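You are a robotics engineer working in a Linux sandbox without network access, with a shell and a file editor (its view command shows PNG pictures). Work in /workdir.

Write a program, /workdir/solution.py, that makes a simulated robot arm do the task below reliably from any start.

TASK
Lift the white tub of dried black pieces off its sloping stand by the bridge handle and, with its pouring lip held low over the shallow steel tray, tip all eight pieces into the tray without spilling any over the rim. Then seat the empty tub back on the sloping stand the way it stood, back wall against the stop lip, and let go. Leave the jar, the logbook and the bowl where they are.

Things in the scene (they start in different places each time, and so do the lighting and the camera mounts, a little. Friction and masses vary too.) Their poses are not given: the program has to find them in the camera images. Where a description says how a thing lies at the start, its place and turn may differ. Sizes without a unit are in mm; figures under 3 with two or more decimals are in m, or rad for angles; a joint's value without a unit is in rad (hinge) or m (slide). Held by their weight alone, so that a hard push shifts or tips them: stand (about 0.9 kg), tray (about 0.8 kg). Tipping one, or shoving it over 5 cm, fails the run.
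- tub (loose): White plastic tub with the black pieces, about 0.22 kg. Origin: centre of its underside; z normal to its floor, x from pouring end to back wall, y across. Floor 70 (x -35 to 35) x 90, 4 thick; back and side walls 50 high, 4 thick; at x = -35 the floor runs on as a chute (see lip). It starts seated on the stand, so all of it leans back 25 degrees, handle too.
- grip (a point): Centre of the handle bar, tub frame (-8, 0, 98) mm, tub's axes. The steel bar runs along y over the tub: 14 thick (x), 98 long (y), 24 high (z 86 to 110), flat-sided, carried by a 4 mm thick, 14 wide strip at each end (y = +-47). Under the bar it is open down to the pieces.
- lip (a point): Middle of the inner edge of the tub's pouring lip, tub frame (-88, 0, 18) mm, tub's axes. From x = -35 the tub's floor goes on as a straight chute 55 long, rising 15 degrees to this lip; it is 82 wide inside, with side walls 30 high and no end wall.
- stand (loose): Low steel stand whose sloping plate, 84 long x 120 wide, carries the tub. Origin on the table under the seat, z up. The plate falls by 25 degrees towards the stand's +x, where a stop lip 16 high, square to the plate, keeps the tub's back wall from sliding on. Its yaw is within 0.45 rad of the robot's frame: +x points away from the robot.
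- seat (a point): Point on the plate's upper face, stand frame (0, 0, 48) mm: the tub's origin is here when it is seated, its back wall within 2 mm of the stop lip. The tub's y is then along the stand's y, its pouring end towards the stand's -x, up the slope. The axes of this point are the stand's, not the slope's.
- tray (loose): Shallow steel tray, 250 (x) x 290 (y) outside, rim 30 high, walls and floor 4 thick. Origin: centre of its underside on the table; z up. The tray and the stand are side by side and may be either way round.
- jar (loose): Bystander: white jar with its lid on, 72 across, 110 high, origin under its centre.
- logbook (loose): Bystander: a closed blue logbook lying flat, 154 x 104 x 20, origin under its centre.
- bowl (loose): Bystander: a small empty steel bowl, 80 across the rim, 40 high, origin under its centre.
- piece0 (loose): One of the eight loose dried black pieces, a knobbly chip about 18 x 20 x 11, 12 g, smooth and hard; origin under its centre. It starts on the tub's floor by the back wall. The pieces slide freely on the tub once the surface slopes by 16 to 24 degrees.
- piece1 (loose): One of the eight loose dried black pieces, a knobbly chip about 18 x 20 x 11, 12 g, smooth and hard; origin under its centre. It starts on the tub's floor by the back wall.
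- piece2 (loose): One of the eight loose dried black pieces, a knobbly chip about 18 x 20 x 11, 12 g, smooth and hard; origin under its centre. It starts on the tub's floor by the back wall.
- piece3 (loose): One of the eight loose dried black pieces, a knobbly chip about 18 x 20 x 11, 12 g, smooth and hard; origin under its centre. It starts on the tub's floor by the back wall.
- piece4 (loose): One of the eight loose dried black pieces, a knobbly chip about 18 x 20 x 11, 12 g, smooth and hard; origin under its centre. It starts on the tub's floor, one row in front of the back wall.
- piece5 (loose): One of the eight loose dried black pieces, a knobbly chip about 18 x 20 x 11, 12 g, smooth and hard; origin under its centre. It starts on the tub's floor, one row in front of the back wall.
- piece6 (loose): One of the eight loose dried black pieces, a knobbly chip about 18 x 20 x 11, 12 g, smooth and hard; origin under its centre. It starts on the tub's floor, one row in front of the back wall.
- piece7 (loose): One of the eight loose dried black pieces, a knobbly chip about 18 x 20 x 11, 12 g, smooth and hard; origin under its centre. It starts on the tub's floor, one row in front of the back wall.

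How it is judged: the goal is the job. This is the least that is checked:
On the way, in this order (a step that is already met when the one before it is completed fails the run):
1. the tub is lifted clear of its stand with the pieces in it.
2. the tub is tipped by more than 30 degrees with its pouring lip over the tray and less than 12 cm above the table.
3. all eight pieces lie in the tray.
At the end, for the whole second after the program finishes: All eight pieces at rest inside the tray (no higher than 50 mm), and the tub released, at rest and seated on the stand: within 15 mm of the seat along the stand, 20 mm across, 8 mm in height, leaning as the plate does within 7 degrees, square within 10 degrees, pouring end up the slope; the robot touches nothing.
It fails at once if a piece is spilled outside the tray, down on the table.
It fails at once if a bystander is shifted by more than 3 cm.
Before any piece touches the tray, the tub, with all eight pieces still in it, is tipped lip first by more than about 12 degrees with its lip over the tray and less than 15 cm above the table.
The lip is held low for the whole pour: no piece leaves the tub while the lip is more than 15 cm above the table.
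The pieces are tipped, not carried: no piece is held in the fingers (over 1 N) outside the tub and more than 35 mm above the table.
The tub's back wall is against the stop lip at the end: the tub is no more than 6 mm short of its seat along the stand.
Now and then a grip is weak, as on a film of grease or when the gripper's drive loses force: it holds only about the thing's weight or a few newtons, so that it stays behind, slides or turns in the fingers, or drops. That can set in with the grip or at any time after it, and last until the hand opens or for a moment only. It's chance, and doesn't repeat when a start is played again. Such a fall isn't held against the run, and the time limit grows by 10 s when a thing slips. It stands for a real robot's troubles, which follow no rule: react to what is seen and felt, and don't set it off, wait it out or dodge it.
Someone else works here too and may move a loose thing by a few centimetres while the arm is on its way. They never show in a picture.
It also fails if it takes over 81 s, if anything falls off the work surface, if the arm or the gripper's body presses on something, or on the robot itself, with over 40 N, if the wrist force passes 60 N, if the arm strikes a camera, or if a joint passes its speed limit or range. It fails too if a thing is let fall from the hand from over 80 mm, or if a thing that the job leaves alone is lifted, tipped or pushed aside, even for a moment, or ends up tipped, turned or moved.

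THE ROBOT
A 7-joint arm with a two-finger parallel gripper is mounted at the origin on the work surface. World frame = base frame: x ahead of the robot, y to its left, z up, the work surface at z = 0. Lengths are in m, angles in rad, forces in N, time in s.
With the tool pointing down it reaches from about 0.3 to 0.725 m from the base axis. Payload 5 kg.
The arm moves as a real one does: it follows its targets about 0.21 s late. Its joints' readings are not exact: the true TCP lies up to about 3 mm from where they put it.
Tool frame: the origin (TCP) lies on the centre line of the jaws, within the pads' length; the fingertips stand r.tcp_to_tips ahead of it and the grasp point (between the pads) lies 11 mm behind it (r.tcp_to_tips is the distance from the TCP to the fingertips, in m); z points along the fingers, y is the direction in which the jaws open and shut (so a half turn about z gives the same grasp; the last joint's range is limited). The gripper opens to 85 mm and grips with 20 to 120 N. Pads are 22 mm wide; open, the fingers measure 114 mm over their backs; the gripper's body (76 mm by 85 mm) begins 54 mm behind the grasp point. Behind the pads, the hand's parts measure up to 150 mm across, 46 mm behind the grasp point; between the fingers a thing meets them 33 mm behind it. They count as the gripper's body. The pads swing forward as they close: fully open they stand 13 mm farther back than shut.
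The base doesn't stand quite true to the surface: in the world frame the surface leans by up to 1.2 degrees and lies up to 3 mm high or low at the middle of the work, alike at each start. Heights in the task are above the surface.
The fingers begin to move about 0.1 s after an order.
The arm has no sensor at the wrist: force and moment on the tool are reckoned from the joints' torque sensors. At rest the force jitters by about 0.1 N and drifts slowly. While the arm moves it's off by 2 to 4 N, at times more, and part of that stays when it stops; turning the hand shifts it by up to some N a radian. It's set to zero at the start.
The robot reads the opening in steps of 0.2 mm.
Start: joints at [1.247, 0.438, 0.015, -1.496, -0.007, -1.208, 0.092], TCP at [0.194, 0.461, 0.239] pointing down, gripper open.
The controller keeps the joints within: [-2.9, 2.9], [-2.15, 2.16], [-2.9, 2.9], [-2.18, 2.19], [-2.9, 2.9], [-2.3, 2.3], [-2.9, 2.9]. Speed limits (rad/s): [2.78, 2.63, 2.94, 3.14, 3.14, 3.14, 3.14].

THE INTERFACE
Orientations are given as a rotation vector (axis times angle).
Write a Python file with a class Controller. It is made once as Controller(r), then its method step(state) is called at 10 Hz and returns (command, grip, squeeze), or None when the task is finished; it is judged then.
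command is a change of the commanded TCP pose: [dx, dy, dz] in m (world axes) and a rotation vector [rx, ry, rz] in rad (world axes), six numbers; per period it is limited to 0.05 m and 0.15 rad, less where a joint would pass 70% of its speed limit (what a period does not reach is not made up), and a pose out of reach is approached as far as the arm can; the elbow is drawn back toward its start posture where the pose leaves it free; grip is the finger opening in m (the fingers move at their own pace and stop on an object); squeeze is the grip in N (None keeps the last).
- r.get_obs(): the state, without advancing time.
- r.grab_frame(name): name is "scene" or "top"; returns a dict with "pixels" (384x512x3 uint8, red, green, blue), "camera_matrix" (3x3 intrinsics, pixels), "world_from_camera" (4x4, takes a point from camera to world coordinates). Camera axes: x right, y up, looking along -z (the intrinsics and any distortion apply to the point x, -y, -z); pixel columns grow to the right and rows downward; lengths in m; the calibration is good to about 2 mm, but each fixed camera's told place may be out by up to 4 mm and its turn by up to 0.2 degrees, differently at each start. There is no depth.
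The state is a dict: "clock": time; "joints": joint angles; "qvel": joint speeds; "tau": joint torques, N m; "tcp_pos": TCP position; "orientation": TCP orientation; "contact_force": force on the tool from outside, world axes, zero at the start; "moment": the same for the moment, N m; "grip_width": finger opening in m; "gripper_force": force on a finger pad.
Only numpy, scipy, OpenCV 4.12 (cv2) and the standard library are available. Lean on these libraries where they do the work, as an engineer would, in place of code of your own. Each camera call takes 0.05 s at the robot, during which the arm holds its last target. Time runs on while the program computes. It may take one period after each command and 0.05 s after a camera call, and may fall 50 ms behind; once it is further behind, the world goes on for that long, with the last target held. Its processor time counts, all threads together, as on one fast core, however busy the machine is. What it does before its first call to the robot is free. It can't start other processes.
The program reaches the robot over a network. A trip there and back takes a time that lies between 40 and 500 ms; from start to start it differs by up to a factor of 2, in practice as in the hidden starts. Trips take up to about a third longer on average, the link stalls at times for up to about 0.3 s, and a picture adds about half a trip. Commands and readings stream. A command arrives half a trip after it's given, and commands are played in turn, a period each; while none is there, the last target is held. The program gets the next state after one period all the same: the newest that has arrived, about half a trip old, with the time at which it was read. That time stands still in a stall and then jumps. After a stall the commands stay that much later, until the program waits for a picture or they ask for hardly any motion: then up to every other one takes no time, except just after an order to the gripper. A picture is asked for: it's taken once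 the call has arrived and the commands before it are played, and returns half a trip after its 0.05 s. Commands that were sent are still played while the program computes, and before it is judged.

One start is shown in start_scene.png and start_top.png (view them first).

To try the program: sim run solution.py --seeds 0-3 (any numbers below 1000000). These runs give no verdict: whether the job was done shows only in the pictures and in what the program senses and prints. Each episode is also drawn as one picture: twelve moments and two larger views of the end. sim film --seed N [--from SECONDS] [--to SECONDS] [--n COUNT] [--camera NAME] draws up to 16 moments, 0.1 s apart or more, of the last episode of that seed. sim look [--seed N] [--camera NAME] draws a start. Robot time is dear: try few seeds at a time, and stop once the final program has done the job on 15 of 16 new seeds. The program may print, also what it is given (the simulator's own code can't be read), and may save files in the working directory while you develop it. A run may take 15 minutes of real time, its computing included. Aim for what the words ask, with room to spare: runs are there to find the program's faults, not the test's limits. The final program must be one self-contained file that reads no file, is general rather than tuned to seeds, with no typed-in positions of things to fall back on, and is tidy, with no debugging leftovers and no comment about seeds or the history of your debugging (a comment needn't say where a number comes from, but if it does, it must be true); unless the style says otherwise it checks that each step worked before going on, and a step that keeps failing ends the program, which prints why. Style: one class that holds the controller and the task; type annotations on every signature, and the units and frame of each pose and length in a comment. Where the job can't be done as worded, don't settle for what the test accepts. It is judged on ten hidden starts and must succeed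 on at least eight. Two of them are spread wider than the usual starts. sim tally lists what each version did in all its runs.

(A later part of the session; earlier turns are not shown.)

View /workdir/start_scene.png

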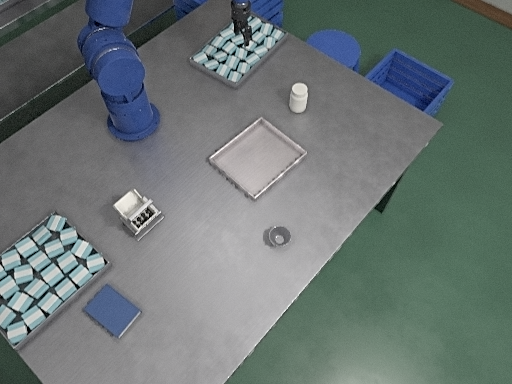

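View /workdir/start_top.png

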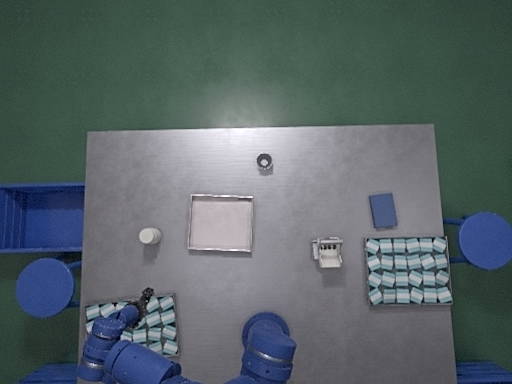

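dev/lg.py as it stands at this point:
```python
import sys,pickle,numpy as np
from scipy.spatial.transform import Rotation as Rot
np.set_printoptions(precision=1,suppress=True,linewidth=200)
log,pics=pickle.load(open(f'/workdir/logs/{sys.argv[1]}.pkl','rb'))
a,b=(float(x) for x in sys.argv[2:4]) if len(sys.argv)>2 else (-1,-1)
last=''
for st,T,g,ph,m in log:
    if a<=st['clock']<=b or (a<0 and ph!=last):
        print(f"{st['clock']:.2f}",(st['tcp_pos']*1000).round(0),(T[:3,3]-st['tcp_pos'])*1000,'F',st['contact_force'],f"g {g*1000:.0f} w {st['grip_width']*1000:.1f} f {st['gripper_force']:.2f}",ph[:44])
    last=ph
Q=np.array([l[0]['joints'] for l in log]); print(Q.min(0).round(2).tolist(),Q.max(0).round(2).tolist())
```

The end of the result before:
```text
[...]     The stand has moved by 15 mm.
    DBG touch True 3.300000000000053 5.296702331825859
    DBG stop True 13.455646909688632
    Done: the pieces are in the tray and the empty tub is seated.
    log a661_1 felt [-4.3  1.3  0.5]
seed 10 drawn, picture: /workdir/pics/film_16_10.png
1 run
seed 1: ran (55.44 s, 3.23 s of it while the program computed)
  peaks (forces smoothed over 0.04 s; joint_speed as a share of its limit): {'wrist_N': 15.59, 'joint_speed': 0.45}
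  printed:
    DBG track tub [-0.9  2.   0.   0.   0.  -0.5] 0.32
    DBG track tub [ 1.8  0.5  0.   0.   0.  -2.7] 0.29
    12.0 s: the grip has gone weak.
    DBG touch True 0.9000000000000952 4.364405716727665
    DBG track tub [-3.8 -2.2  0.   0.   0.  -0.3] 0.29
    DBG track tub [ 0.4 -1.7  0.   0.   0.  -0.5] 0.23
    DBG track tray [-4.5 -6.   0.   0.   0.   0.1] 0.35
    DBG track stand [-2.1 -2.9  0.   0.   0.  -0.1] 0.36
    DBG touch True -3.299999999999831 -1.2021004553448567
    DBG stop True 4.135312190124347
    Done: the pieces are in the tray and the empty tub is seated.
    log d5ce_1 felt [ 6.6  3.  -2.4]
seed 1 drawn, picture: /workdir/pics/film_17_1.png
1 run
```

```bash
cd /workdir; python3 dev/lg.py a661_1 8 12.5 | cut -c1-130;  python3 dev/lg.py a661_1 27.5 35 | cut -c1-150; python3 dev/lg.py a661_1 50 59 | cut -c1-130
```

```bash
cd /workdir; python3 dev/lg.py d5ce_1 10 17 | cut -c1-130;  python3 dev/lg.py d5ce_1 19 23| cut -c1-130; python3 dev/lg.py d5ce_1 44 51 | cut -c1-130
```

View /workdir/pics/film_16_10.png

```text
8.04 [673. 164. 130.] [ 0.  -0.3  0.3] F [-1.7 -0.5  0.4] g 49 w 58.1 f 0.00 _pick_up:148/_feel_for_bar:194
8.14 [673. 164. 130.] [ 0.  -0.1  0.4] F [-1.6  0.1  0.4] g 46 w 54.9 f 0.00 _pick_up:148/_feel_for_bar:194
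8.24 [673. 164. 129.] [ 0.1 -0.1  0.6] F [-1.7  0.4  0.6] g 43 w 52.0 f 0.00 _pick_up:148/_feel_for_bar:194
8.34 [673. 164. 129.] [ 0.2 -0.2  0.8] F [-0.8  0.1  1.2] g 40 w 49.0 f 0.00 _pick_up:148/_feel_for_bar:194
8.44 [673. 164. 129.] [ 0.3 -0.3  1. ] F [-0.6  0.3  1.4] g 37 w 46.0 f 0.00 _pick_up:148/_feel_for_bar:194
8.54 [673. 164. 129.] [ 0.3 -0.2  1.1] F [-1.4  0.3  1.2] g 34 w 43.1 f 0.00 _pick_up:148/_feel_for_bar:194
8.64 [673. 164. 129.] [ 0.3 -0.2  1.2] F [-1.3  0.2  2. ] g 31 w 40.1 f 0.00 _pick_up:148/_feel_for_bar:194
8.74 [673. 164. 129.] [ 0.4 -0.2  1.4] F [-1.3  0.4  1.9] g 28 w 37.0 f 0.00 _pick_up:148/_feel_for_bar:194
8.84 [673. 164. 128.] [-0.1 -0.   1.7] F [-1.1 -0.6  1.3] g 28 w 34.0 f 0.44 _pick_up:153/_follow:458
8.94 [673. 164. 129.] [-0.9  0.3  1.9] F [-1.1 -1.3  1.2] g 28 w 31.0 f 0.00 _pick_up:153/_follow:458
9.04 [673. 164. 130.] [-2.   0.4  2. ] F [ 0.9 -2.   0.1] g 27 w 28.0 f 0.49 _pick_up:153/_follow:458
9.14 [673. 165. 130.] [-3.4  0.6  3. ] F [ 0.2 -2.6 -0.6] g 26 w 27.9 f 0.50 _pick_up:153/_follow:458
9.23 [673. 165. 130.] [-5.2  1.1  4.4] F [-0.  -2.8 -1.4] g 25 w 27.6 f 0.45 _pick_up:153/_follow:458
9.34 [674. 165. 131.] [-7.3  1.2  6.1] F [ 0.8 -2.5 -2.3] g 24 w 26.9 f 0.74 _pick_up:153/_follow:458
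9.44 [672. 165. 131.] [-7.4  1.8  7.8] F [ 0.3 -0.3 -0.2] g 23 w 26.2 f 0.67 _pick_up:153/_follow:458
9.54 [669. 165. 132.] [-7.1  2.4  8.4] F [-0.9 -0.8 -2.2] g 22 w 25.2 f 0.43 _pick_up:153/_follow:458
9.64 [668. 166. 134.] [-8.5  2.7  7.6] F [-1.1  0.2 -2. ] g 21 w 24.3 f 0.46 _pick_up:153/_follow:458
9.74 [667. 166. 137.] [-9.3  3.1  6.7] F [-0.  -0.4 -0.6] g 20 w 23.1 f 0.45 _pick_up:153/_follow:458
9.84 [666. 167. 138.] [-9.8  3.4  6.3] F [-0.1  0.6  0.5] g 19 w 21.9 f 0.72 _pick_up:153/_follow:458
9.94 [665. 167. 141.] [-10.5   3.1   4.4] F [ 0.  -0.9 -0.8] g 18 w 20.8 f 0.45 _pick_up:153/_follow:458
10.04 [663. 169. 144.] [-10.3   2.    2.2] F [-0.2 -0.7 -1. ] g 17 w 19.8 f 0.60 _pick_up:153/_follow:458
10.14 [660. 170. 145.] [-7.5  1.3  1.4] F [ 1.8 -1.6  1.3] g 17 w 18.8 f 1.13 _pick_up:153/_follow:458
10.23 [656. 171. 146.] [-4.5  0.5  0.9] F [ 1.8 -0.6  0.9] g 17 w 18.1 f 0.88 _pick_up:153/_follow:458
10.34 [654. 171. 146.] [-1.7 -0.1  0.3] F [1.4 0.7 0.4] g 17 w 17.5 f 0.89 _pick_up:156/_settle:486
10.44 [652. 170. 147.] [-0.5  0.8 -0.1] F [-0.8  1.  -1.8] g 0 w 17.2 f 0.54 _pick_up:159
10.54 [652. 169. 147.] [-0.2  1.7 -0.1] F [-0.5  0.7 -2.4] g 0 w 17.0 f 0.74 _pick_up:159
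10.64 [652. 169. 147.] [-0.2  1.7 -0.3] F [-0.6 -0.4 -2.1] g 0 w 17.0 f 0.78 _pick_up:159
10.74 [652. 170. 147.] [-0.1  1.  -0.9] F [-5.8 -1.6 15.5] g 0 w 13.7 f 78.00 _pick_up:159
10.84 [652. 171. 148.] [-0.2  0.5 -1.7] F [-4.2 -1.1 14.9] g 0 w 13.5 f 77.91 _pick_up:159
10.94 [652. 171. 148.] [-0.2  0.4 -1.8] F [-4.9 -1.2 14.6] g 0 w 13.4 f 77.93 _pick_up:159
11.04 [652. 171. 148.] [-0.2  0.4 -0.2] F [-5.4 -1.5 14.2] g 0 w 13.4 f 77.93 _pick_up:162/_move:466/_follow:458
11.14 [652. 171. 148.] [-0.2  0.4  3.8] F [-5.4 -1.3 14.1] g 0 w 13.4 f 77.92 _pick_up:162/_move:466/_follow:458
11.24 [652. 171. 148.] [-0.1  0.4  8.8] F [-1.9 -1.2 20.5] g 0 w 13.4 f 78.77 _pick_up:162/_move:466/_follow:458
11.34 [652. 171. 148.] [-0.1  0.4 12.7] F [-3.5 -1.  15.6] g 0 w 13.4 f 77.92 _pick_up:162/_move:466/_follow:458
11.44 [652. 171. 149.] [-0.2  0.3 13.7] F [-5.  -0.3  8. ] g 0 w 13.2 f 77.80 _pick_up:162/_move:466/_follow:458
11.54 [652. 171. 150.] [-0.   0.6 12.6] F [ 0.9 -0.6 -4.2] g 0 w 12.5 f 77.46 _pick_up:163/_settle:486
11.64 [651. 169. 154.] [1.2 1.7 8.8] F [-1.5  0.5 -2.7] g 0 w 12.5 f 77.86 _pick_up:163/_settle:486
11.74 [652. 170. 159.] [-0.1  0.9  3.9] F [-0.4 -0.9 -3.4] g 0 w 12.5 f 77.85 _pick_up:163/_settle:486
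11.84 [652. 172. 161.] [-0.4 -0.5  3.9] F [-1.7 -0.7 -2.7] g 0 w 12.5 f 77.86 _pick_up:165/_move:466/_follow:458
12.40 [652. 172. 163.] [-0.  -0.8  9.7] F [-0.4 -0.8 -3. ] g 0 w 12.5 f 77.86 _pick_up:165/_move:466/_follow:458
12.50 [652. 172. 163.] [ 0.  -0.7 18.6] F [-0.4 -0.6 -2.9] g 0 w 12.5 f 77.85 _pick_up:165/_move:466/_follow:458
[-0.47, 0.4, -0.67, -1.7, -0.61, -1.69, -0.92] [1.25, 1.12, 0.46, -0.5, 0.02, -0.61, 0.57]
27.57 [637. 172. 156.] [-0.9  1.8 -1.8] F [-1.1  0.7  2. ] g 0 w 12.4 f 84.85 _seat:223/_put_on_stand:230/_put_down:242/_s
27.68 [637. 171. 156.] [-0.9  2.3 -1.6] F [0.7 2.2 9.3] g 0 w 12.4 f 85.97 _seat:223/_put_on_stand:230/_put_down:242/_s
27.77 [638. 171. 155.] [-1.   2.5 -1.3] F [ 4.7  1.2 22.6] g 0 w 12.4 f 87.90 _seat:223/_put_on_stand:230/_put_down:242/_s
27.87 [637. 171. 155.] [-0.8  2.6 -1.3] F [ 5.2  0.7 22.1] g 0 w 12.4 f 87.90 _seat:223/_put_on_stand:230/_put_down:242/_s
27.97 [637. 171. 155.] [-0.5  2.6 -1.3] F [ 5.4  1.1 21.6] g 0 w 12.4 f 87.89 _seat:223/_put_on_stand:230/_put_down:242/_s
28.07 [637. 171. 155.] [-0.3  2.7 -1.2] F [ 5.4  1.1 21.4] g 0 w 12.4 f 87.85 _seat:223/_put_on_stand:230/_put_down:242/_s
28.18 [637. 171. 155.] [-0.   2.8 -1.2] F [ 6.6  1.2 27.6] g 0 w 12.4 f 88.56 _seat:223/_put_on_stand:230/_put_down:242/_s
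28.27 [637. 171. 155.] [-0.1  2.9 -1. ] F [ 4.9  0.3 28.5] g 0 w 12.4 f 88.70 _seat:223/_put_on_stand:230/_put_down:242/_s
28.38 [637. 171. 155.] [-0.2  2.9 -1. ] F [ 4.8  0.4 29.5] g 0 w 12.4 f 88.88 _seat:223/_put_on_stand:230/_put_down:242/_s
28.48 [637. 171. 155.] [-0.2  2.9 -1. ] F [ 4.6  0.5 29. ] g 0 w 12.4 f 88.84 _seat:223/_put_on_stand:230/_put_down:242/_s
28.57 [637. 171. 155.] [-0.   0.4 -0.1] F [ 4.5  0.5 29.1] g 0 w 12.4 f 88.81 _seat:223/_put_on_stand:230/_put_down:242/_s
28.68 [637. 171. 155.] [-0.1  1.4 -0.5] F [ 4.3  0.5 29.1] g 0 w 12.4 f 88.83 _seat:223/_put_on_stand:230/_put_down:242/_s
28.77 [637. 171. 155.] [-0.2  2.5 -0.8] F [ 4.   0.4 29.2] g 0 w 12.4 f 88.84 _seat:223/_put_on_stand:230/_put_down:242/_s
28.88 [637. 171. 155.] [-0.3  2.8 -0.9] F [ 3.9 -0.2 29.2] g 0 w 12.4 f 88.93 _seat:223/_put_on_stand:230/_put_down:242/_s
28.98 [637. 171. 155.] [-0.4  2.7 -0.9] F [ 2.9 -1.8 31.2] g 0 w 12.4 f 89.23 _seat:223/_put_on_stand:230/_put_down:242/_s
29.07 [637. 171. 155.] [-0.6  2.6 -0.8] F [ 2.4 -5.2 33.9] g 0 w 12.4 f 89.79 _seat:223/_put_on_stand:230/_put_down:242/_s
29.18 [637. 171. 155.] [-0.9  2.4 -0.7] F [ 1.1 -8.  36.8] g 0 w 12.4 f 90.24 _seat:223/_put_on_stand:230/_put_down:242/_s
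29.27 [638. 171. 155.] [-1.   2.4 -0.6] F [ 0.6 -8.3 38.2] g 0 w 12.4 f 90.47 _seat:223/_put_on_stand:230/_put_down:242/_s
29.38 [638. 171. 155.] [-1.   2.  -0.6] F [ 0.4 -9.  38.2] g 0 w 12.4 f 90.67 _seat:223/_put_on_stand:230/_put_down:242/_s
29.48 [638. 171. 155.] [-1.1  2.1 -0.6] F [ 0.1 -8.9 38.9] g 0 w 12.4 f 90.66 _seat:223/_put_on_stand:230/_put_down:242/_s
29.57 [638. 171. 155.] [-1.1  2.  -0.6] F [-0.1 -8.7 38.7] g 0 w 12.4 f 90.63 _seat:223/_put_on_stand:230/_put_down:242/_s
29.68 [638. 171. 155.] [-1.1  2.  -0.6] F [-0.2 -8.9 38.8] g 0 w 12.4 f 90.65 _seat:223/_put_on_stand:230/_put_down:242/_s
29.77 [638. 171. 155.] [-1.1  2.  -0.6] F [-0.4 -9.  38.7] g 0 w 12.4 f 90.66 _seat:223/_put_on_stand:230/_put_down:242/_s
29.88 [638. 171. 155.] [-1.1  2.  -0.6] F [-0.6 -9.  38.7] g 0 w 12.4 f 90.67 _seat:223/_put_on_stand:230/_put_down:242/_s
29.98 [638. 171. 155.] [-1.1  2.  -0.6] F [-0.7 -9.  38.8] g 0 w 12.4 f 90.68 _seat:223/_put_on_stand:230/_put_down:242/_s
30.07 [638. 171. 154.] [-1.1  2.  -0.6] F [-0.7 -9.1 38.8] g 0 w 12.4 f 90.69 _seat:223/_put_on_stand:230/_put_down:242/_s
30.18 [638. 171. 154.] [-1.1  2.  -0.5] F [-0.8 -9.1 38.8] g 0 w 12.4 f 90.70 _seat:223/_put_on_stand:230/_put_down:242/_s
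30.27 [638. 172. 154.] [-1.1  2.  -0.6] F [-0.6 -9.3 39. ] g 0 w 12.4 f 90.71 _seat:223/_put_on_stand:230/_put_down:242/_s
30.38 [638. 172. 154.] [-1.2  1.9 -0.6] F [-0.8 -9.2 38.9] g 0 w 12.4 f 90.71 _seat:223/_put_on_stand:230/_put_down:242/_s
30.48 [638. 172. 154.] [-0.2  0.3 -0.1] F [-0.8 -9.  39. ] g 0 w 12.4 f 90.72 _seat:223/_put_on_stand:230/_put_down:242/_s
30.57 [638. 172. 154.] [-0.6  0.9 -0.3] F [-0.9 -9.2 39.2] g 0 w 12.4 f 90.73 _seat:223/_put_on_stand:230/_put_down:242/_s
30.68 [638. 172. 154.] [-1.   1.6 -0.5] F [-1.1 -9.2 39.1] g 0 w 12.4 f 90.74 _seat:223/_put_on_stand:230/_put_down:242/_s
30.77 [638. 172. 154.] [-1.2  1.9 -0.5] F [-0.9 -9.2 39.6] g 0 w 12.4 f 90.81 _seat:223/_put_on_stand:230/_put_down:242/_s
30.88 [638. 172. 154.] [-1.2  1.7 -0.5] F [ 0.1 -9.9 41.5] g 0 w 12.4 f 90.95 _rescue:273
30.98 [638. 172. 154.] [-1.1  1.3 -0.5] F [ 0.  -9.4 43.1] g 0 w 12.4 f 91.14 _rescue:275/_put_on_stand:230/_put_down:242/
31.07 [638. 173. 154.] [-1.1  0.9 -0.5] F [ 0.3 -8.9 44.1] g 0 w 12.4 f 91.33 _rescue:275/_put_on_stand:230/_put_down:244/
31.18 [638. 173. 154.] [-1.   0.5 -0.8] F [ 1.3 -9.  44.3] g 0 w 12.4 f 91.44 _rescue:275/_put_on_stand:230/_put_down:244/
31.27 [638. 173. 154.] [-1.   0.3 -1.1] F [ 0.9 -9.  43.7] g 0 w 12.4 f 91.48 _rescue:275/_put_on_stand:230/_put_down:244/
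31.38 [637. 173. 154.] [-1.   0.4 -1.4] F [ 1.1 -9.  43.8] g 0 w 12.4 f 91.51 _rescue:275/_put_on_stand:230/_put_down:244/
31.48 [637. 173. 154.] [-1.   0.4 -1.7] F [ 1.4 -8.9 44.8] g 0 w 12.4 f 91.69 _rescue:275/_put_on_stand:230/_put_down:244/
31.57 [637. 173. 154.] [-1.   0.4 -1.9] F [ 1.8 -8.5 46.4] g 0 w 12.4 f 91.94 _rescue:275/_put_on_stand:230/_put_down:244/
31.68 [637. 173. 154.] [-0.9  0.4 -2.2] F [ 2.8 -7.9 48.4] g 0 w 12.4 f 92.23 _rescue:275/_put_on_stand:230/_put_down:244/
31.77 [637. 173. 154.] [-0.9  0.4 -2.5] F [ 4.1 -7.4 50.4] g 0 w 12.4 f 92.53 _rescue:275/_put_on_stand:230/_put_down:244/
31.88 [637. 173. 154.] [-0.6  0.4 -2.7] F [ 5.3 -7.  52.5] g 17 w 12.4 f 92.83 _rescue:275/_put_on_stand:231/_follow:458
31.98 [637. 173. 154.] [ 0.4  0.1 -3.2] F [ 6.4 -6.8 54. ] g 17 w 12.4 f 93.13 _rescue:275/_put_on_stand:231/_follow:458
32.08 [637. 173. 154.] [ 1.8 -0.3 -4.1] F [ 7.1 -6.3 55.5] g 18 w 12.4 f 93.43 _rescue:275/_put_on_stand:231/_follow:458
32.17 [637. 174. 153.] [ 4.4 -1.7 -4.4] F [-0.5 -0.7 -1. ] g 18 w 16.7 f 0.43 _rescue:275/_put_on_stand:231/_follow:458
32.27 [636. 175. 151.] [ 7.6 -3.2 -3.4] F [-0.4 -1.5  0.9] g 19 w 17.3 f 0.46 _rescue:275/_put_on_stand:231/_follow:458
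32.38 [635. 175. 148.] [10.6 -4.6 -2.9] F [-1.4 -1.1 -0.4] g 19 w 17.7 f 0.46 _rescue:275/_put_on_stand:231/_follow:458
32.48 [637. 176. 148.] [11.  -6.4 -4.5] F [-0.5 -0.4 -1.1] g 20 w 18.0 f 0.29 _rescue:275/_put_on_stand:231/_follow:458
32.58 [641. 176. 147.] [ 9.8 -7.2 -6.4] F [-0.4 -0.3  0.7] g 20 w 18.5 f 0.34 _rescue:275/_put_on_stand:231/_follow:458
32.67 [642. 175. 147.] [10.6 -7.1 -7.6] F [-0.3 -0.5  2.4] g 21 w 19.0 f 0.60 _rescue:275/_put_on_stand:231/_follow:458
32.68 [642. 175. 146.] [12.5 -7.8 -9.4] F [-1.  -0.8  2.5] g 21 w 19.1 f 0.67 _rescue:275/_put_on_stand:231/_follow:458
32.88 [646. 177. 143.] [ 10.8 -10.   -7.5] F [-1.4 -1.6  1.9] g 22 w 20.3 f 0.64 _rescue:275/_put_on_stand:231/_follow:458
32.98 [648. 177. 141.] [ 10.2 -10.3  -6.7] F [-0.1 -1.6  1.4] g 22 w 20.3 f 0.68 _rescue:275/_put_on_stand:231/_follow:458
33.08 [649. 176. 139.] [  9.4 -10.2  -5.8] F [ 0.7 -1.7  1.3] g 22 w 20.8 f 0.76 _rescue:275/_put_on_stand:231/_follow:458
33.17 [650. 175. 138.] [ 8.4 -9.2 -4.6] F [-0.1 -0.8  1.4] g 22 w 21.3 f 0.84 _rescue:275/_put_on_stand:231/_follow:458
33.27 [651. 173. 136.] [ 7.8 -7.2 -3.3] F [-0.8 -0.5  1.7] g 85 w 21.8 f 0.80 _rescue:282/_let_go:292
33.38 [653. 173. 135.] [ 6.  -6.4 -1.9] F [-2.5 -0.2  0.1] g 85 w 22.1 f 0.32 _rescue:282/_let_go:292
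33.48 [655. 173. 133.] [ 4.1 -6.3 -0.5] F [-0.6 -0.7 -0.5] g 85 w 22.3 f 0.35 _rescue:282/_let_go:292
33.58 [656. 173. 133.] [ 2.9 -6.4  0.4] F [ 0.9 -1.4 -1.3] g 85 w 22.3 f 0.36 _rescue:282/_let_go:292
33.67 [657. 173. 132.] [ 2.5 -6.6  3.5] F [ 1.2 -0.9 -0.9] g 85 w 35.6 f 0.46 _rescue:282/_let_go:295/_move:466/_follow:45
33.77 [657. 173. 132.] [ 2.8 -6.9 11.2] F [ 0.  -0.9  0.1] g 85 w 50.5 f 0.00 _rescue:282/_let_go:295/_move:466/_follow:45
33.88 [657. 173. 132.] [ 3.5 -7.2 22.2] F [ 0.1 -1.6  0.1] g 85 w 65.2 f 0.00 _rescue:282/_let_go:295/_move:466/_follow:45
33.98 [657. 173. 132.] [ 4.5 -7.6 34.3] F [ 0.4 -1.5  0.4] g 85 w 78.9 f 0.00 _rescue:282/_let_go:295/_move:466/_follow:45
34.08 [657. 173. 132.] [ 5.5 -7.8 45.3] F [ 0.2 -1.2  0.8] g 85 w 85.0 f 0.00 _rescue:282/_let_go:295/_move:466/_follow:45
34.17 [658. 171. 132.] [ 5.9 -6.6 52.6] F [-0.2 -0.4  0.1] g 85 w 85.0 f 0.00 _rescue:282/_let_go:295/_move:466/_follow:45
34.27 [660. 169. 138.] [ 4.2 -4.6 49.7] F [-0.8 -1.5 -0.7] g 85 w 85.0 f 0.00 _rescue:282/_let_go:295/_move:466/_follow:45
34.38 [663. 168. 151.] [ 0.1 -3.  37.5] F [-1.  -1.6  0.1] g 85 w 85.0 f 0.00 _pick_up:147/_straddle:173/_move:466/_follow
34.48 [664. 168. 165.] [-2.  -2.4 24.3] F [-1.2 -0.5 -1.1] g 85 w 85.0 f 0.00 _pick_up:147/_straddle:173/_move:466/_follow
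34.58 [663. 169. 176.] [-3.4 -3.3 14.6] F [-1.5 -0.7  0.5] g 85 w 85.0 f 0.00 _pick_up:147/_straddle:173/_move:466/_follow
34.67 [663. 170. 182.] [-3.5 -4.   9.4] F [-2.1 -0.2 -0.1] g 85 w 85.0 f 0.00 _pick_up:147/_straddle:173/_move:466/_follow
34.77 [662. 170. 185.] [-2.5 -4.2  7. ] F [0.1 0.8 0.3] g 85 w 85.0 f 0.00 _pick_up:147/_straddle:174/_settle:486
34.88 [661. 170. 185.] [-1.3 -3.7  6.3] F [-0.5 -0.5  0.5] g 85 w 85.0 f 0.00 _pick_up:147/_straddle:174/_settle:486
34.98 [660. 169. 187.] [-0.4 -3.2  4.8] F [-0.7  0.2  0.7] g 85 w 85.0 f 0.00 _pick_up:147/_straddle:174/_settle:486
[-0.47, 0.4, -0.67, -1.7, -0.61, -1.69, -0.92] [1.25, 1.12, 0.46, -0.5, 0.02, -0.61, 0.57]
50.05 [631. 178. 161.] [ 0.7 -1.  -7.4] F [ 0.3 -0.4 -3.7] g 0 w 12.5 f 79.48 _seat:223/_put_on_stand:230/_put_down:242/_s
50.15 [631. 178. 157.] [ 0.5 -1.5 -3.3] F [-1.  -1.2 -3.6] g 0 w 12.5 f 79.48 _seat:223/_put_on_stand:230/_put_down:242/_s
50.25 [631. 179. 155.] [ 0.2 -1.8 -1.5] F [-1.4  0.  -3. ] g 0 w 12.5 f 79.48 _seat:223/_put_on_stand:230/_put_down:242/_s
50.35 [631. 178. 155.] [-0.1 -0.8 -1. ] F [-0.7 -1.2 -2.4] g 0 w 12.5 f 79.48 _seat:223/_put_on_stand:230/_put_down:244/_c
50.45 [632. 177. 154.] [-0.4  0.3 -1.1] F [-0.8  0.5 -2.1] g 0 w 12.5 f 79.47 _seat:223/_put_on_stand:230/_put_down:244/_c
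50.55 [632. 176. 154.] [-0.4  0.5 -1.2] F [-0.8  1.7 -1.4] g 0 w 12.5 f 79.47 _seat:223/_put_on_stand:230/_put_down:244/_c
50.65 [632. 176. 154.] [-0.4  0.6 -1.3] F [-0.6  1.4 -1.4] g 0 w 12.5 f 79.47 _seat:223/_put_on_stand:230/_put_down:244/_c
50.75 [632. 177. 154.] [-0.2  0.2 -1.5] F [-0.1 -0.  -2.5] g 0 w 12.5 f 79.47 _seat:223/_put_on_stand:230/_put_down:244/_c
50.85 [632. 177. 154.] [-0.2  0.3 -1.6] F [-0.5 -0.3 -2.1] g 0 w 12.5 f 79.47 _seat:223/_put_on_stand:230/_put_down:244/_c
50.95 [631. 177. 154.] [-0.1  0.3 -1.7] F [-0.6 -0.7 -2.7] g 0 w 12.5 f 79.47 _seat:223/_put_on_stand:230/_put_down:244/_c
51.05 [632. 177. 153.] [-0.2  0.4 -1.8] F [-0.6 -0.9 -2.2] g 0 w 12.5 f 79.60 _seat:223/_put_on_stand:230/_put_down:244/_c
51.15 [632. 176. 153.] [-0.3  0.4 -1.9] F [-0.4 -1.2  0.3] g 0 w 12.5 f 79.98 _seat:223/_put_on_stand:230/_put_down:244/_c
51.25 [632. 176. 153.] [-0.4  0.5 -2.1] F [-0.1 -2.   3.4] g 0 w 12.5 f 80.50 _seat:223/_put_on_stand:230/_put_down:244/_c
51.35 [632. 176. 153.] [-0.2  0.5 -2.2] F [ 0.3 -2.4  7.9] g 17 w 12.5 f 81.11 _seat:223/_put_on_stand:231/_follow:458
51.44 [632. 176. 153.] [ 0.5  0.2 -2.7] F [ 1.2 -2.1 11.6] g 17 w 12.5 f 81.55 _seat:223/_put_on_stand:231/_follow:458
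51.55 [632. 176. 153.] [ 1.8 -0.1 -3.4] F [ 2.  -1.9 14.7] g 18 w 12.5 f 82.07 _seat:223/_put_on_stand:231/_follow:458
51.65 [632. 176. 152.] [ 3.7 -0.7 -3.8] F [-0.2 -0.4  1.6] g 18 w 17.0 f 0.48 _seat:223/_put_on_stand:231/_follow:458
51.75 [631. 176. 150.] [ 6.3 -1.2 -3.8] F [-0.4 -0.7  2.1] g 18 w 17.3 f 0.49 _seat:223/_put_on_stand:231/_follow:458
51.85 [631. 176. 148.] [ 9.2 -1.8 -3.6] F [-0.  -0.5  1.8] g 19 w 17.5 f 0.48 _seat:223/_put_on_stand:231/_follow:458
51.95 [633. 175. 147.] [ 9.7 -1.  -4.4] F [-0.8 -0.2  0.7] g 20 w 18.0 f 0.28 _seat:223/_put_on_stand:231/_follow:458
52.05 [636. 175. 147.] [ 8.3 -1.8 -6.3] F [ 0.3 -0.6  1.2] g 20 w 18.5 f 0.31 _seat:223/_put_on_stand:231/_follow:458
52.15 [638. 175. 146.] [ 8.8 -2.7 -7.5] F [ 1.7 -0.9  0.7] g 21 w 19.0 f 0.40 _seat:223/_put_on_stand:231/_follow:458
52.25 [640. 175. 145.] [ 8.8 -2.8 -7.7] F [ 1.3 -1.7  0.9] g 21 w 19.5 f 0.61 _seat:223/_put_on_stand:231/_follow:458
52.35 [642. 174. 143.] [ 8.3 -2.5 -7.6] F [-0.1 -1.2  0.8] g 22 w 20.1 f 0.59 _seat:223/_put_on_stand:231/_follow:458
52.45 [645. 173. 141.] [ 7.2 -2.2 -6.8] F [ 1.  -2.5  0.8] g 22 w 20.6 f 0.79 _seat:223/_put_on_stand:231/_follow:458
52.55 [647. 172. 139.] [ 5.9 -1.8 -5.5] F [ 1.  -2.1  1.2] g 22 w 21.1 f 0.92 _seat:223/_put_on_stand:231/_follow:458
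52.65 [647. 172. 137.] [ 5.4 -0.9 -4.1] F [1.7 0.1 2.2] g 22 w 21.4 f 0.99 _seat:223/_put_on_stand:231/_follow:458
52.75 [648. 171. 136.] [ 5.3  0.1 -3.1] F [1.9 0.9 2.8] g 22 w 21.8 f 0.93 _seat:224/_slide_home:253/_settle:486
52.85 [649. 171. 135.] [ 3.4 -0.1 -2. ] F [-1.  -0.4 -0.7] g 22 w 21.9 f 0.34 _seat:224/_slide_home:253/_settle:486
52.95 [651. 171. 134.] [ 1.9 -0.2 -1.1] F [0.2 0.1 1. ] g 22 w 22.1 f 0.31 _seat:224/_slide_home:253/_settle:486
53.04 [652. 171. 134.] [ 1.1 -0.2 -0.6] F [ 0.7 -0.7  0.4] g 22 w 22.1 f 0.32 _seat:224/_slide_home:254/_creep:474
53.15 [652. 171. 134.] [ 1.1 -0.4 -0.8] F [ 0.8 -0.2 -0.4] g 22 w 22.1 f 0.28 _seat:224/_slide_home:254/_creep:474
53.25 [653. 171. 134.] [ 1.4 -0.5 -1. ] F [0.8 0.1 0.3] g 22 w 22.1 f 0.25 _seat:224/_slide_home:254/_creep:474
53.35 [653. 171. 134.] [ 1.9 -0.7 -1.3] F [0.1 0.2 0. ] g 22 w 22.1 f 0.26 _seat:224/_slide_home:254/_creep:474
53.45 [653. 170. 134.] [ 2.2 -0.1 -1.6] F [-0.3  1.   0.9] g 22 w 22.1 f 0.32 _seat:224/_slide_home:254/_creep:474
53.55 [654. 169. 133.] [ 2.   0.5 -1.4] F [-1.7  0.1  0.4] g 22 w 22.1 f 0.27 _seat:224/_slide_home:254/_creep:474
53.65 [655. 170. 133.] [ 1.4 -0.2 -1.2] F [-1.1 -0.6  0.6] g 22 w 22.1 f 0.41 _seat:224/_slide_home:254/_creep:474
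53.75 [656. 170. 132.] [ 0.8 -1.1 -1. ] F [-0.2 -1.1 -0.1] g 22 w 22.1 f 0.37 _seat:224/_slide_home:254/_creep:474
53.84 [657. 171. 132.] [ 0.4 -1.5 -1. ] F [ 0.5 -0.4 -2.2] g 22 w 22.1 f 0.41 _seat:224/_slide_home:254/_creep:474
53.95 [657. 170. 132.] [ 1.3 -1.1 -1.2] F [-0.4 -0.3 -0.6] g 22 w 22.1 f 0.52 _seat:224/_slide_home:254/_creep:474
54.05 [657. 170. 132.] [ 1.8 -1.  -1.4] F [-0.8  0.1  0. ] g 22 w 22.1 f 0.33 _seat:224/_slide_home:254/_creep:474
54.15 [658. 170. 131.] [ 2.1 -0.9 -1.4] F [-0.6 -0.7 -0.3] g 22 w 22.1 f 0.30 _seat:224/_slide_home:254/_creep:474
54.25 [658. 169. 131.] [ 2.2 -0.8 -1.4] F [ 0.   0.1 -0.1] g 22 w 22.1 f 0.29 _seat:224/_slide_home:254/_creep:474
54.35 [658. 169. 131.] [ 2.5 -0.7 -1.3] F [-1.3  1.1 -0.3] g 22 w 22.1 f 0.00 _seat:224/_slide_home:254/_creep:474
54.45 [659. 169. 130.] [ 2.5 -0.7 -1.3] F [-1.6 -0.3 -0.1] g 22 w 22.1 f 0.00 _seat:224/_slide_home:254/_creep:474
54.55 [660. 169. 130.] [ 2.5 -0.7 -1.4] F [-1.9 -0.5 -0.6] g 22 w 22.1 f 0.00 _seat:224/_slide_home:254/_creep:474
54.65 [660. 168. 130.] [ 2.6 -0.7 -1.4] F [-3.1 -0.5  1.3] g 22 w 22.1 f 0.55 _seat:224/_slide_home:254/_creep:474
54.75 [661. 168. 130.] [ 2.6 -0.7 -1.5] F [-3.5  0.4  0.9] g 22 w 22.1 f 0.58 _seat:224/_slide_home:254/_creep:474
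54.85 [661. 168. 129.] [ 2.6 -0.7 -1.5] F [-2.4  1.3  1.4] g 22 w 22.1 f 0.57 _seat:224/_slide_home:254/_creep:474
54.95 [662. 168. 129.] [ 2.5 -0.7 -1.4] F [-1.8  0.4  2. ] g 22 w 22.1 f 0.56 _seat:224/_slide_home:254/_creep:474
55.05 [663. 168. 129.] [ 2.5 -0.6 -1.4] F [-2.2 -1.   2. ] g 22 w 22.1 f 0.54 _seat:224/_slide_home:254/_creep:474
55.15 [663. 168. 128.] [ 2.5 -0.6 -1.4] F [-0.9 -1.1  1.1] g 22 w 22.1 f 0.53 _seat:224/_slide_home:254/_creep:474
55.24 [664. 167. 128.] [ 2.6 -0.6 -1.4] F [-1.7 -0.9  1.6] g 22 w 22.1 f 0.51 _seat:224/_slide_home:254/_creep:474
55.35 [664. 167. 128.] [ 2.5 -0.6 -1.4] F [-2.4 -0.6  2. ] g 22 w 22.1 f 0.49 _seat:224/_slide_home:254/_creep:474
55.45 [665. 167. 128.] [ 2.5 -0.6 -1.4] F [-2.  -0.8  0.6] g 22 w 22.1 f 0.48 _seat:224/_slide_home:254/_creep:474
55.54 [666. 167. 127.] [ 2.5 -0.6 -1.4] F [-1.4 -1.3  0.7] g 22 w 22.1 f 0.46 _seat:224/_slide_home:254/_creep:474
55.65 [666. 167. 127.] [ 2.5 -0.6 -1.4] F [-1.9 -0.5  1.1] g 22 w 22.1 f 0.45 _seat:224/_slide_home:254/_creep:474
55.75 [667. 166. 127.] [ 2.5 -0.6 -1.4] F [-2.5 -0.2  1.2] g 22 w 22.1 f 0.43 _seat:224/_slide_home:254/_creep:474
55.85 [667. 166. 126.] [ 2.5 -0.6 -1.4] F [-1.6 -0.2  1.8] g 22 w 22.1 f 0.42 _seat:224/_slide_home:254/_creep:474
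55.95 [668. 166. 126.] [ 2.5 -0.6 -1.4] F [-2.   0.1  2.4] g 22 w 22.1 f 0.41 _seat:224/_slide_home:254/_creep:474
56.05 [669. 166. 126.] [ 2.5 -0.6 -1.4] F [-1.8 -1.   2.3] g 22 w 22.1 f 0.50 _seat:224/_slide_home:254/_creep:474
56.15 [669. 166. 126.] [ 2.5 -0.6 -1.5] F [-1.  -0.9  3.5] g 22 w 22.1 f 1.03 _seat:224/_slide_home:254/_creep:474
56.25 [670. 166. 125.] [ 2.5 -0.6 -1.6] F [-1.5 -0.4  3.3] g 22 w 22.1 f 1.91 _seat:224/_slide_home:254/_creep:474
56.35 [671. 165. 125.] [ 2.4 -0.6 -1.7] F [-0.8 -0.6  5. ] g 22 w 22.1 f 3.05 _seat:224/_slide_home:254/_creep:474
56.45 [671. 165. 125.] [ 2.4 -0.5 -1.8] F [-1.2  0.3  7.2] g 22 w 22.1 f 4.37 _seat:224/_slide_home:254/_creep:474
56.55 [672. 165. 125.] [ 1.3 -0.2 -1.4] F [-2.1  0.5  8.7] g 22 w 22.1 f 5.79 _seat:224/_slide_home:261/_follow:458
56.65 [672. 165. 125.] [-0.8  0.4 -0.4] F [-2.5  0.2 10.2] g 23 w 22.1 f 7.31 _seat:224/_slide_home:261/_follow:458
56.75 [673. 165. 125.] [-3.5  1.1  1. ] F [-3.2 -0.1 12.1] g 24 w 22.1 f 8.92 _seat:224/_slide_home:261/_follow:458
56.85 [674. 165. 124.] [-6.3  1.8  2.6] F [-1.9 -0.9 12.6] g 26 w 22.4 f 6.11 _seat:224/_slide_home:261/_follow:458
56.95 [674. 164. 124.] [-8.5  2.6  3.9] F [-2.4  0.1  0.6] g 27 w 23.1 f 0.20 _seat:224/_slide_home:261/_follow:458
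57.05 [670. 164. 121.] [-6.8  3.4  7.4] F [-1.5 -0.6  1.9] g 28 w 24.4 f 0.63 _seat:224/_slide_home:261/_follow:458
57.15 [667. 168. 119.] [-3.8 -0.1  9.8] F [-0.5  0.7 -0.1] g 28 w 25.7 f 0.24 _seat:224/_slide_home:261/_follow:458
57.25 [666. 168. 123.] [-2.4 -0.5  6.5] F [-1.5  0.5 -0.1] g 29 w 26.9 f 0.18 _seat:224/_slide_home:262/_follow:458
57.35 [665. 167. 127.] [-2.2  0.8  1.6] F [-1.7  0.4 -0.3] g 32 w 27.7 f 0.25 _seat:224/_slide_home:262/_follow:458
57.45 [665. 167. 130.] [-1.5  1.  -0.8] F [-1.8  0.4  0. ] g 37 w 28.0 f 0.29 _seat:224/_slide_home:262/_follow:458
57.55 [664. 167. 130.] [-0.7  0.4 -0.8] F [-1.2 -1.2  1.9] g 41 w 29.2 f 0.47 _seat:224/_slide_home:262/_follow:458
57.65 [663. 168. 129.] [-0.3  0.  -0.2] F [-0.6 -1.5  0.3] g 46 w 32.2 f 0.00 _seat:224/_slide_home:262/_follow:458
57.75 [663. 167. 129.] [-0.2  0.1  0.1] F [-0.5 -0.2 -0.2] g 49 w 36.5 f 0.00 _seat:224/_slide_home:262/_follow:458
57.85 [663. 167. 129.] [-0.1  0.3  0.3] F [-0.9 -0.3 -0.3] g 50 w 41.4 f 0.00 _seat:224/_slide_home:262/_follow:458
57.95 [663. 167. 129.] [-0.   0.3  0.3] F [-0.8 -0.4  0. ] g 85 w 45.9 f 0.00 _withdraw:299/_let_go:292
58.05 [663. 167. 129.] [-0.   0.4  0.3] F [-0.8 -0.6  0.1] g 85 w 48.8 f 0.00 _withdraw:299/_let_go:292
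58.15 [663. 167. 129.] [-0.   0.4  0.3] F [-0.6 -0.7  0.4] g 85 w 50.0 f 0.00 _withdraw:299/_let_go:292
58.25 [663. 167. 129.] [-0.   0.5  0.3] F [-0.3 -0.9  0.3] g 85 w 59.4 f 0.00 _withdraw:299/_let_go:292
58.35 [663. 167. 129.] [0.1 0.4 2.7] F [-0.2 -0.4  0.5] g 85 w 73.6 f 0.00 _withdraw:299/_let_go:295/_move:466/_follow:
58.45 [663. 167. 130.] [0.6 0.3 9.7] F [-1.  -1.   0.2] g 85 w 84.6 f 0.00 _withdraw:299/_let_go:295/_move:466/_follow:
58.55 [663. 167. 130.] [ 1.5  0.  20.5] F [-0.8 -0.9  0.1] g 85 w 85.0 f 0.00 _withdraw:299/_let_go:295/_move:466/_follow:
58.65 [663. 167. 130.] [ 2.5 -0.2 32.7] F [-1.  -0.8  0.1] g 85 w 85.0 f 0.00 _withdraw:299/_let_go:295/_move:466/_follow:
58.75 [664. 167. 131.] [ 3.2 -0.2 42.6] F [ 0.8 -0.3 -1.1] g 85 w 85.0 f 0.00 _withdraw:299/_let_go:295/_move:466/_follow:
58.85 [664. 165. 136.] [ 3.5  0.9 45.4] F [-0.8 -1.4 -1.3] g 85 w 85.0 f 0.00 _withdraw:299/_let_go:295/_move:466/_follow:
58.95 [665. 164. 145.] [ 2.6  2.  38.7] F [-1.3 -0.6  0.5] g 85 w 85.0 f 0.00 _withdraw:299/_let_go:295/_move:466/_follow:
[-0.47, 0.4, -0.67, -1.7, -0.61, -1.69, -0.92] [1.25, 1.12, 0.46, -0.5, 0.02, -0.61, 0.57]
```

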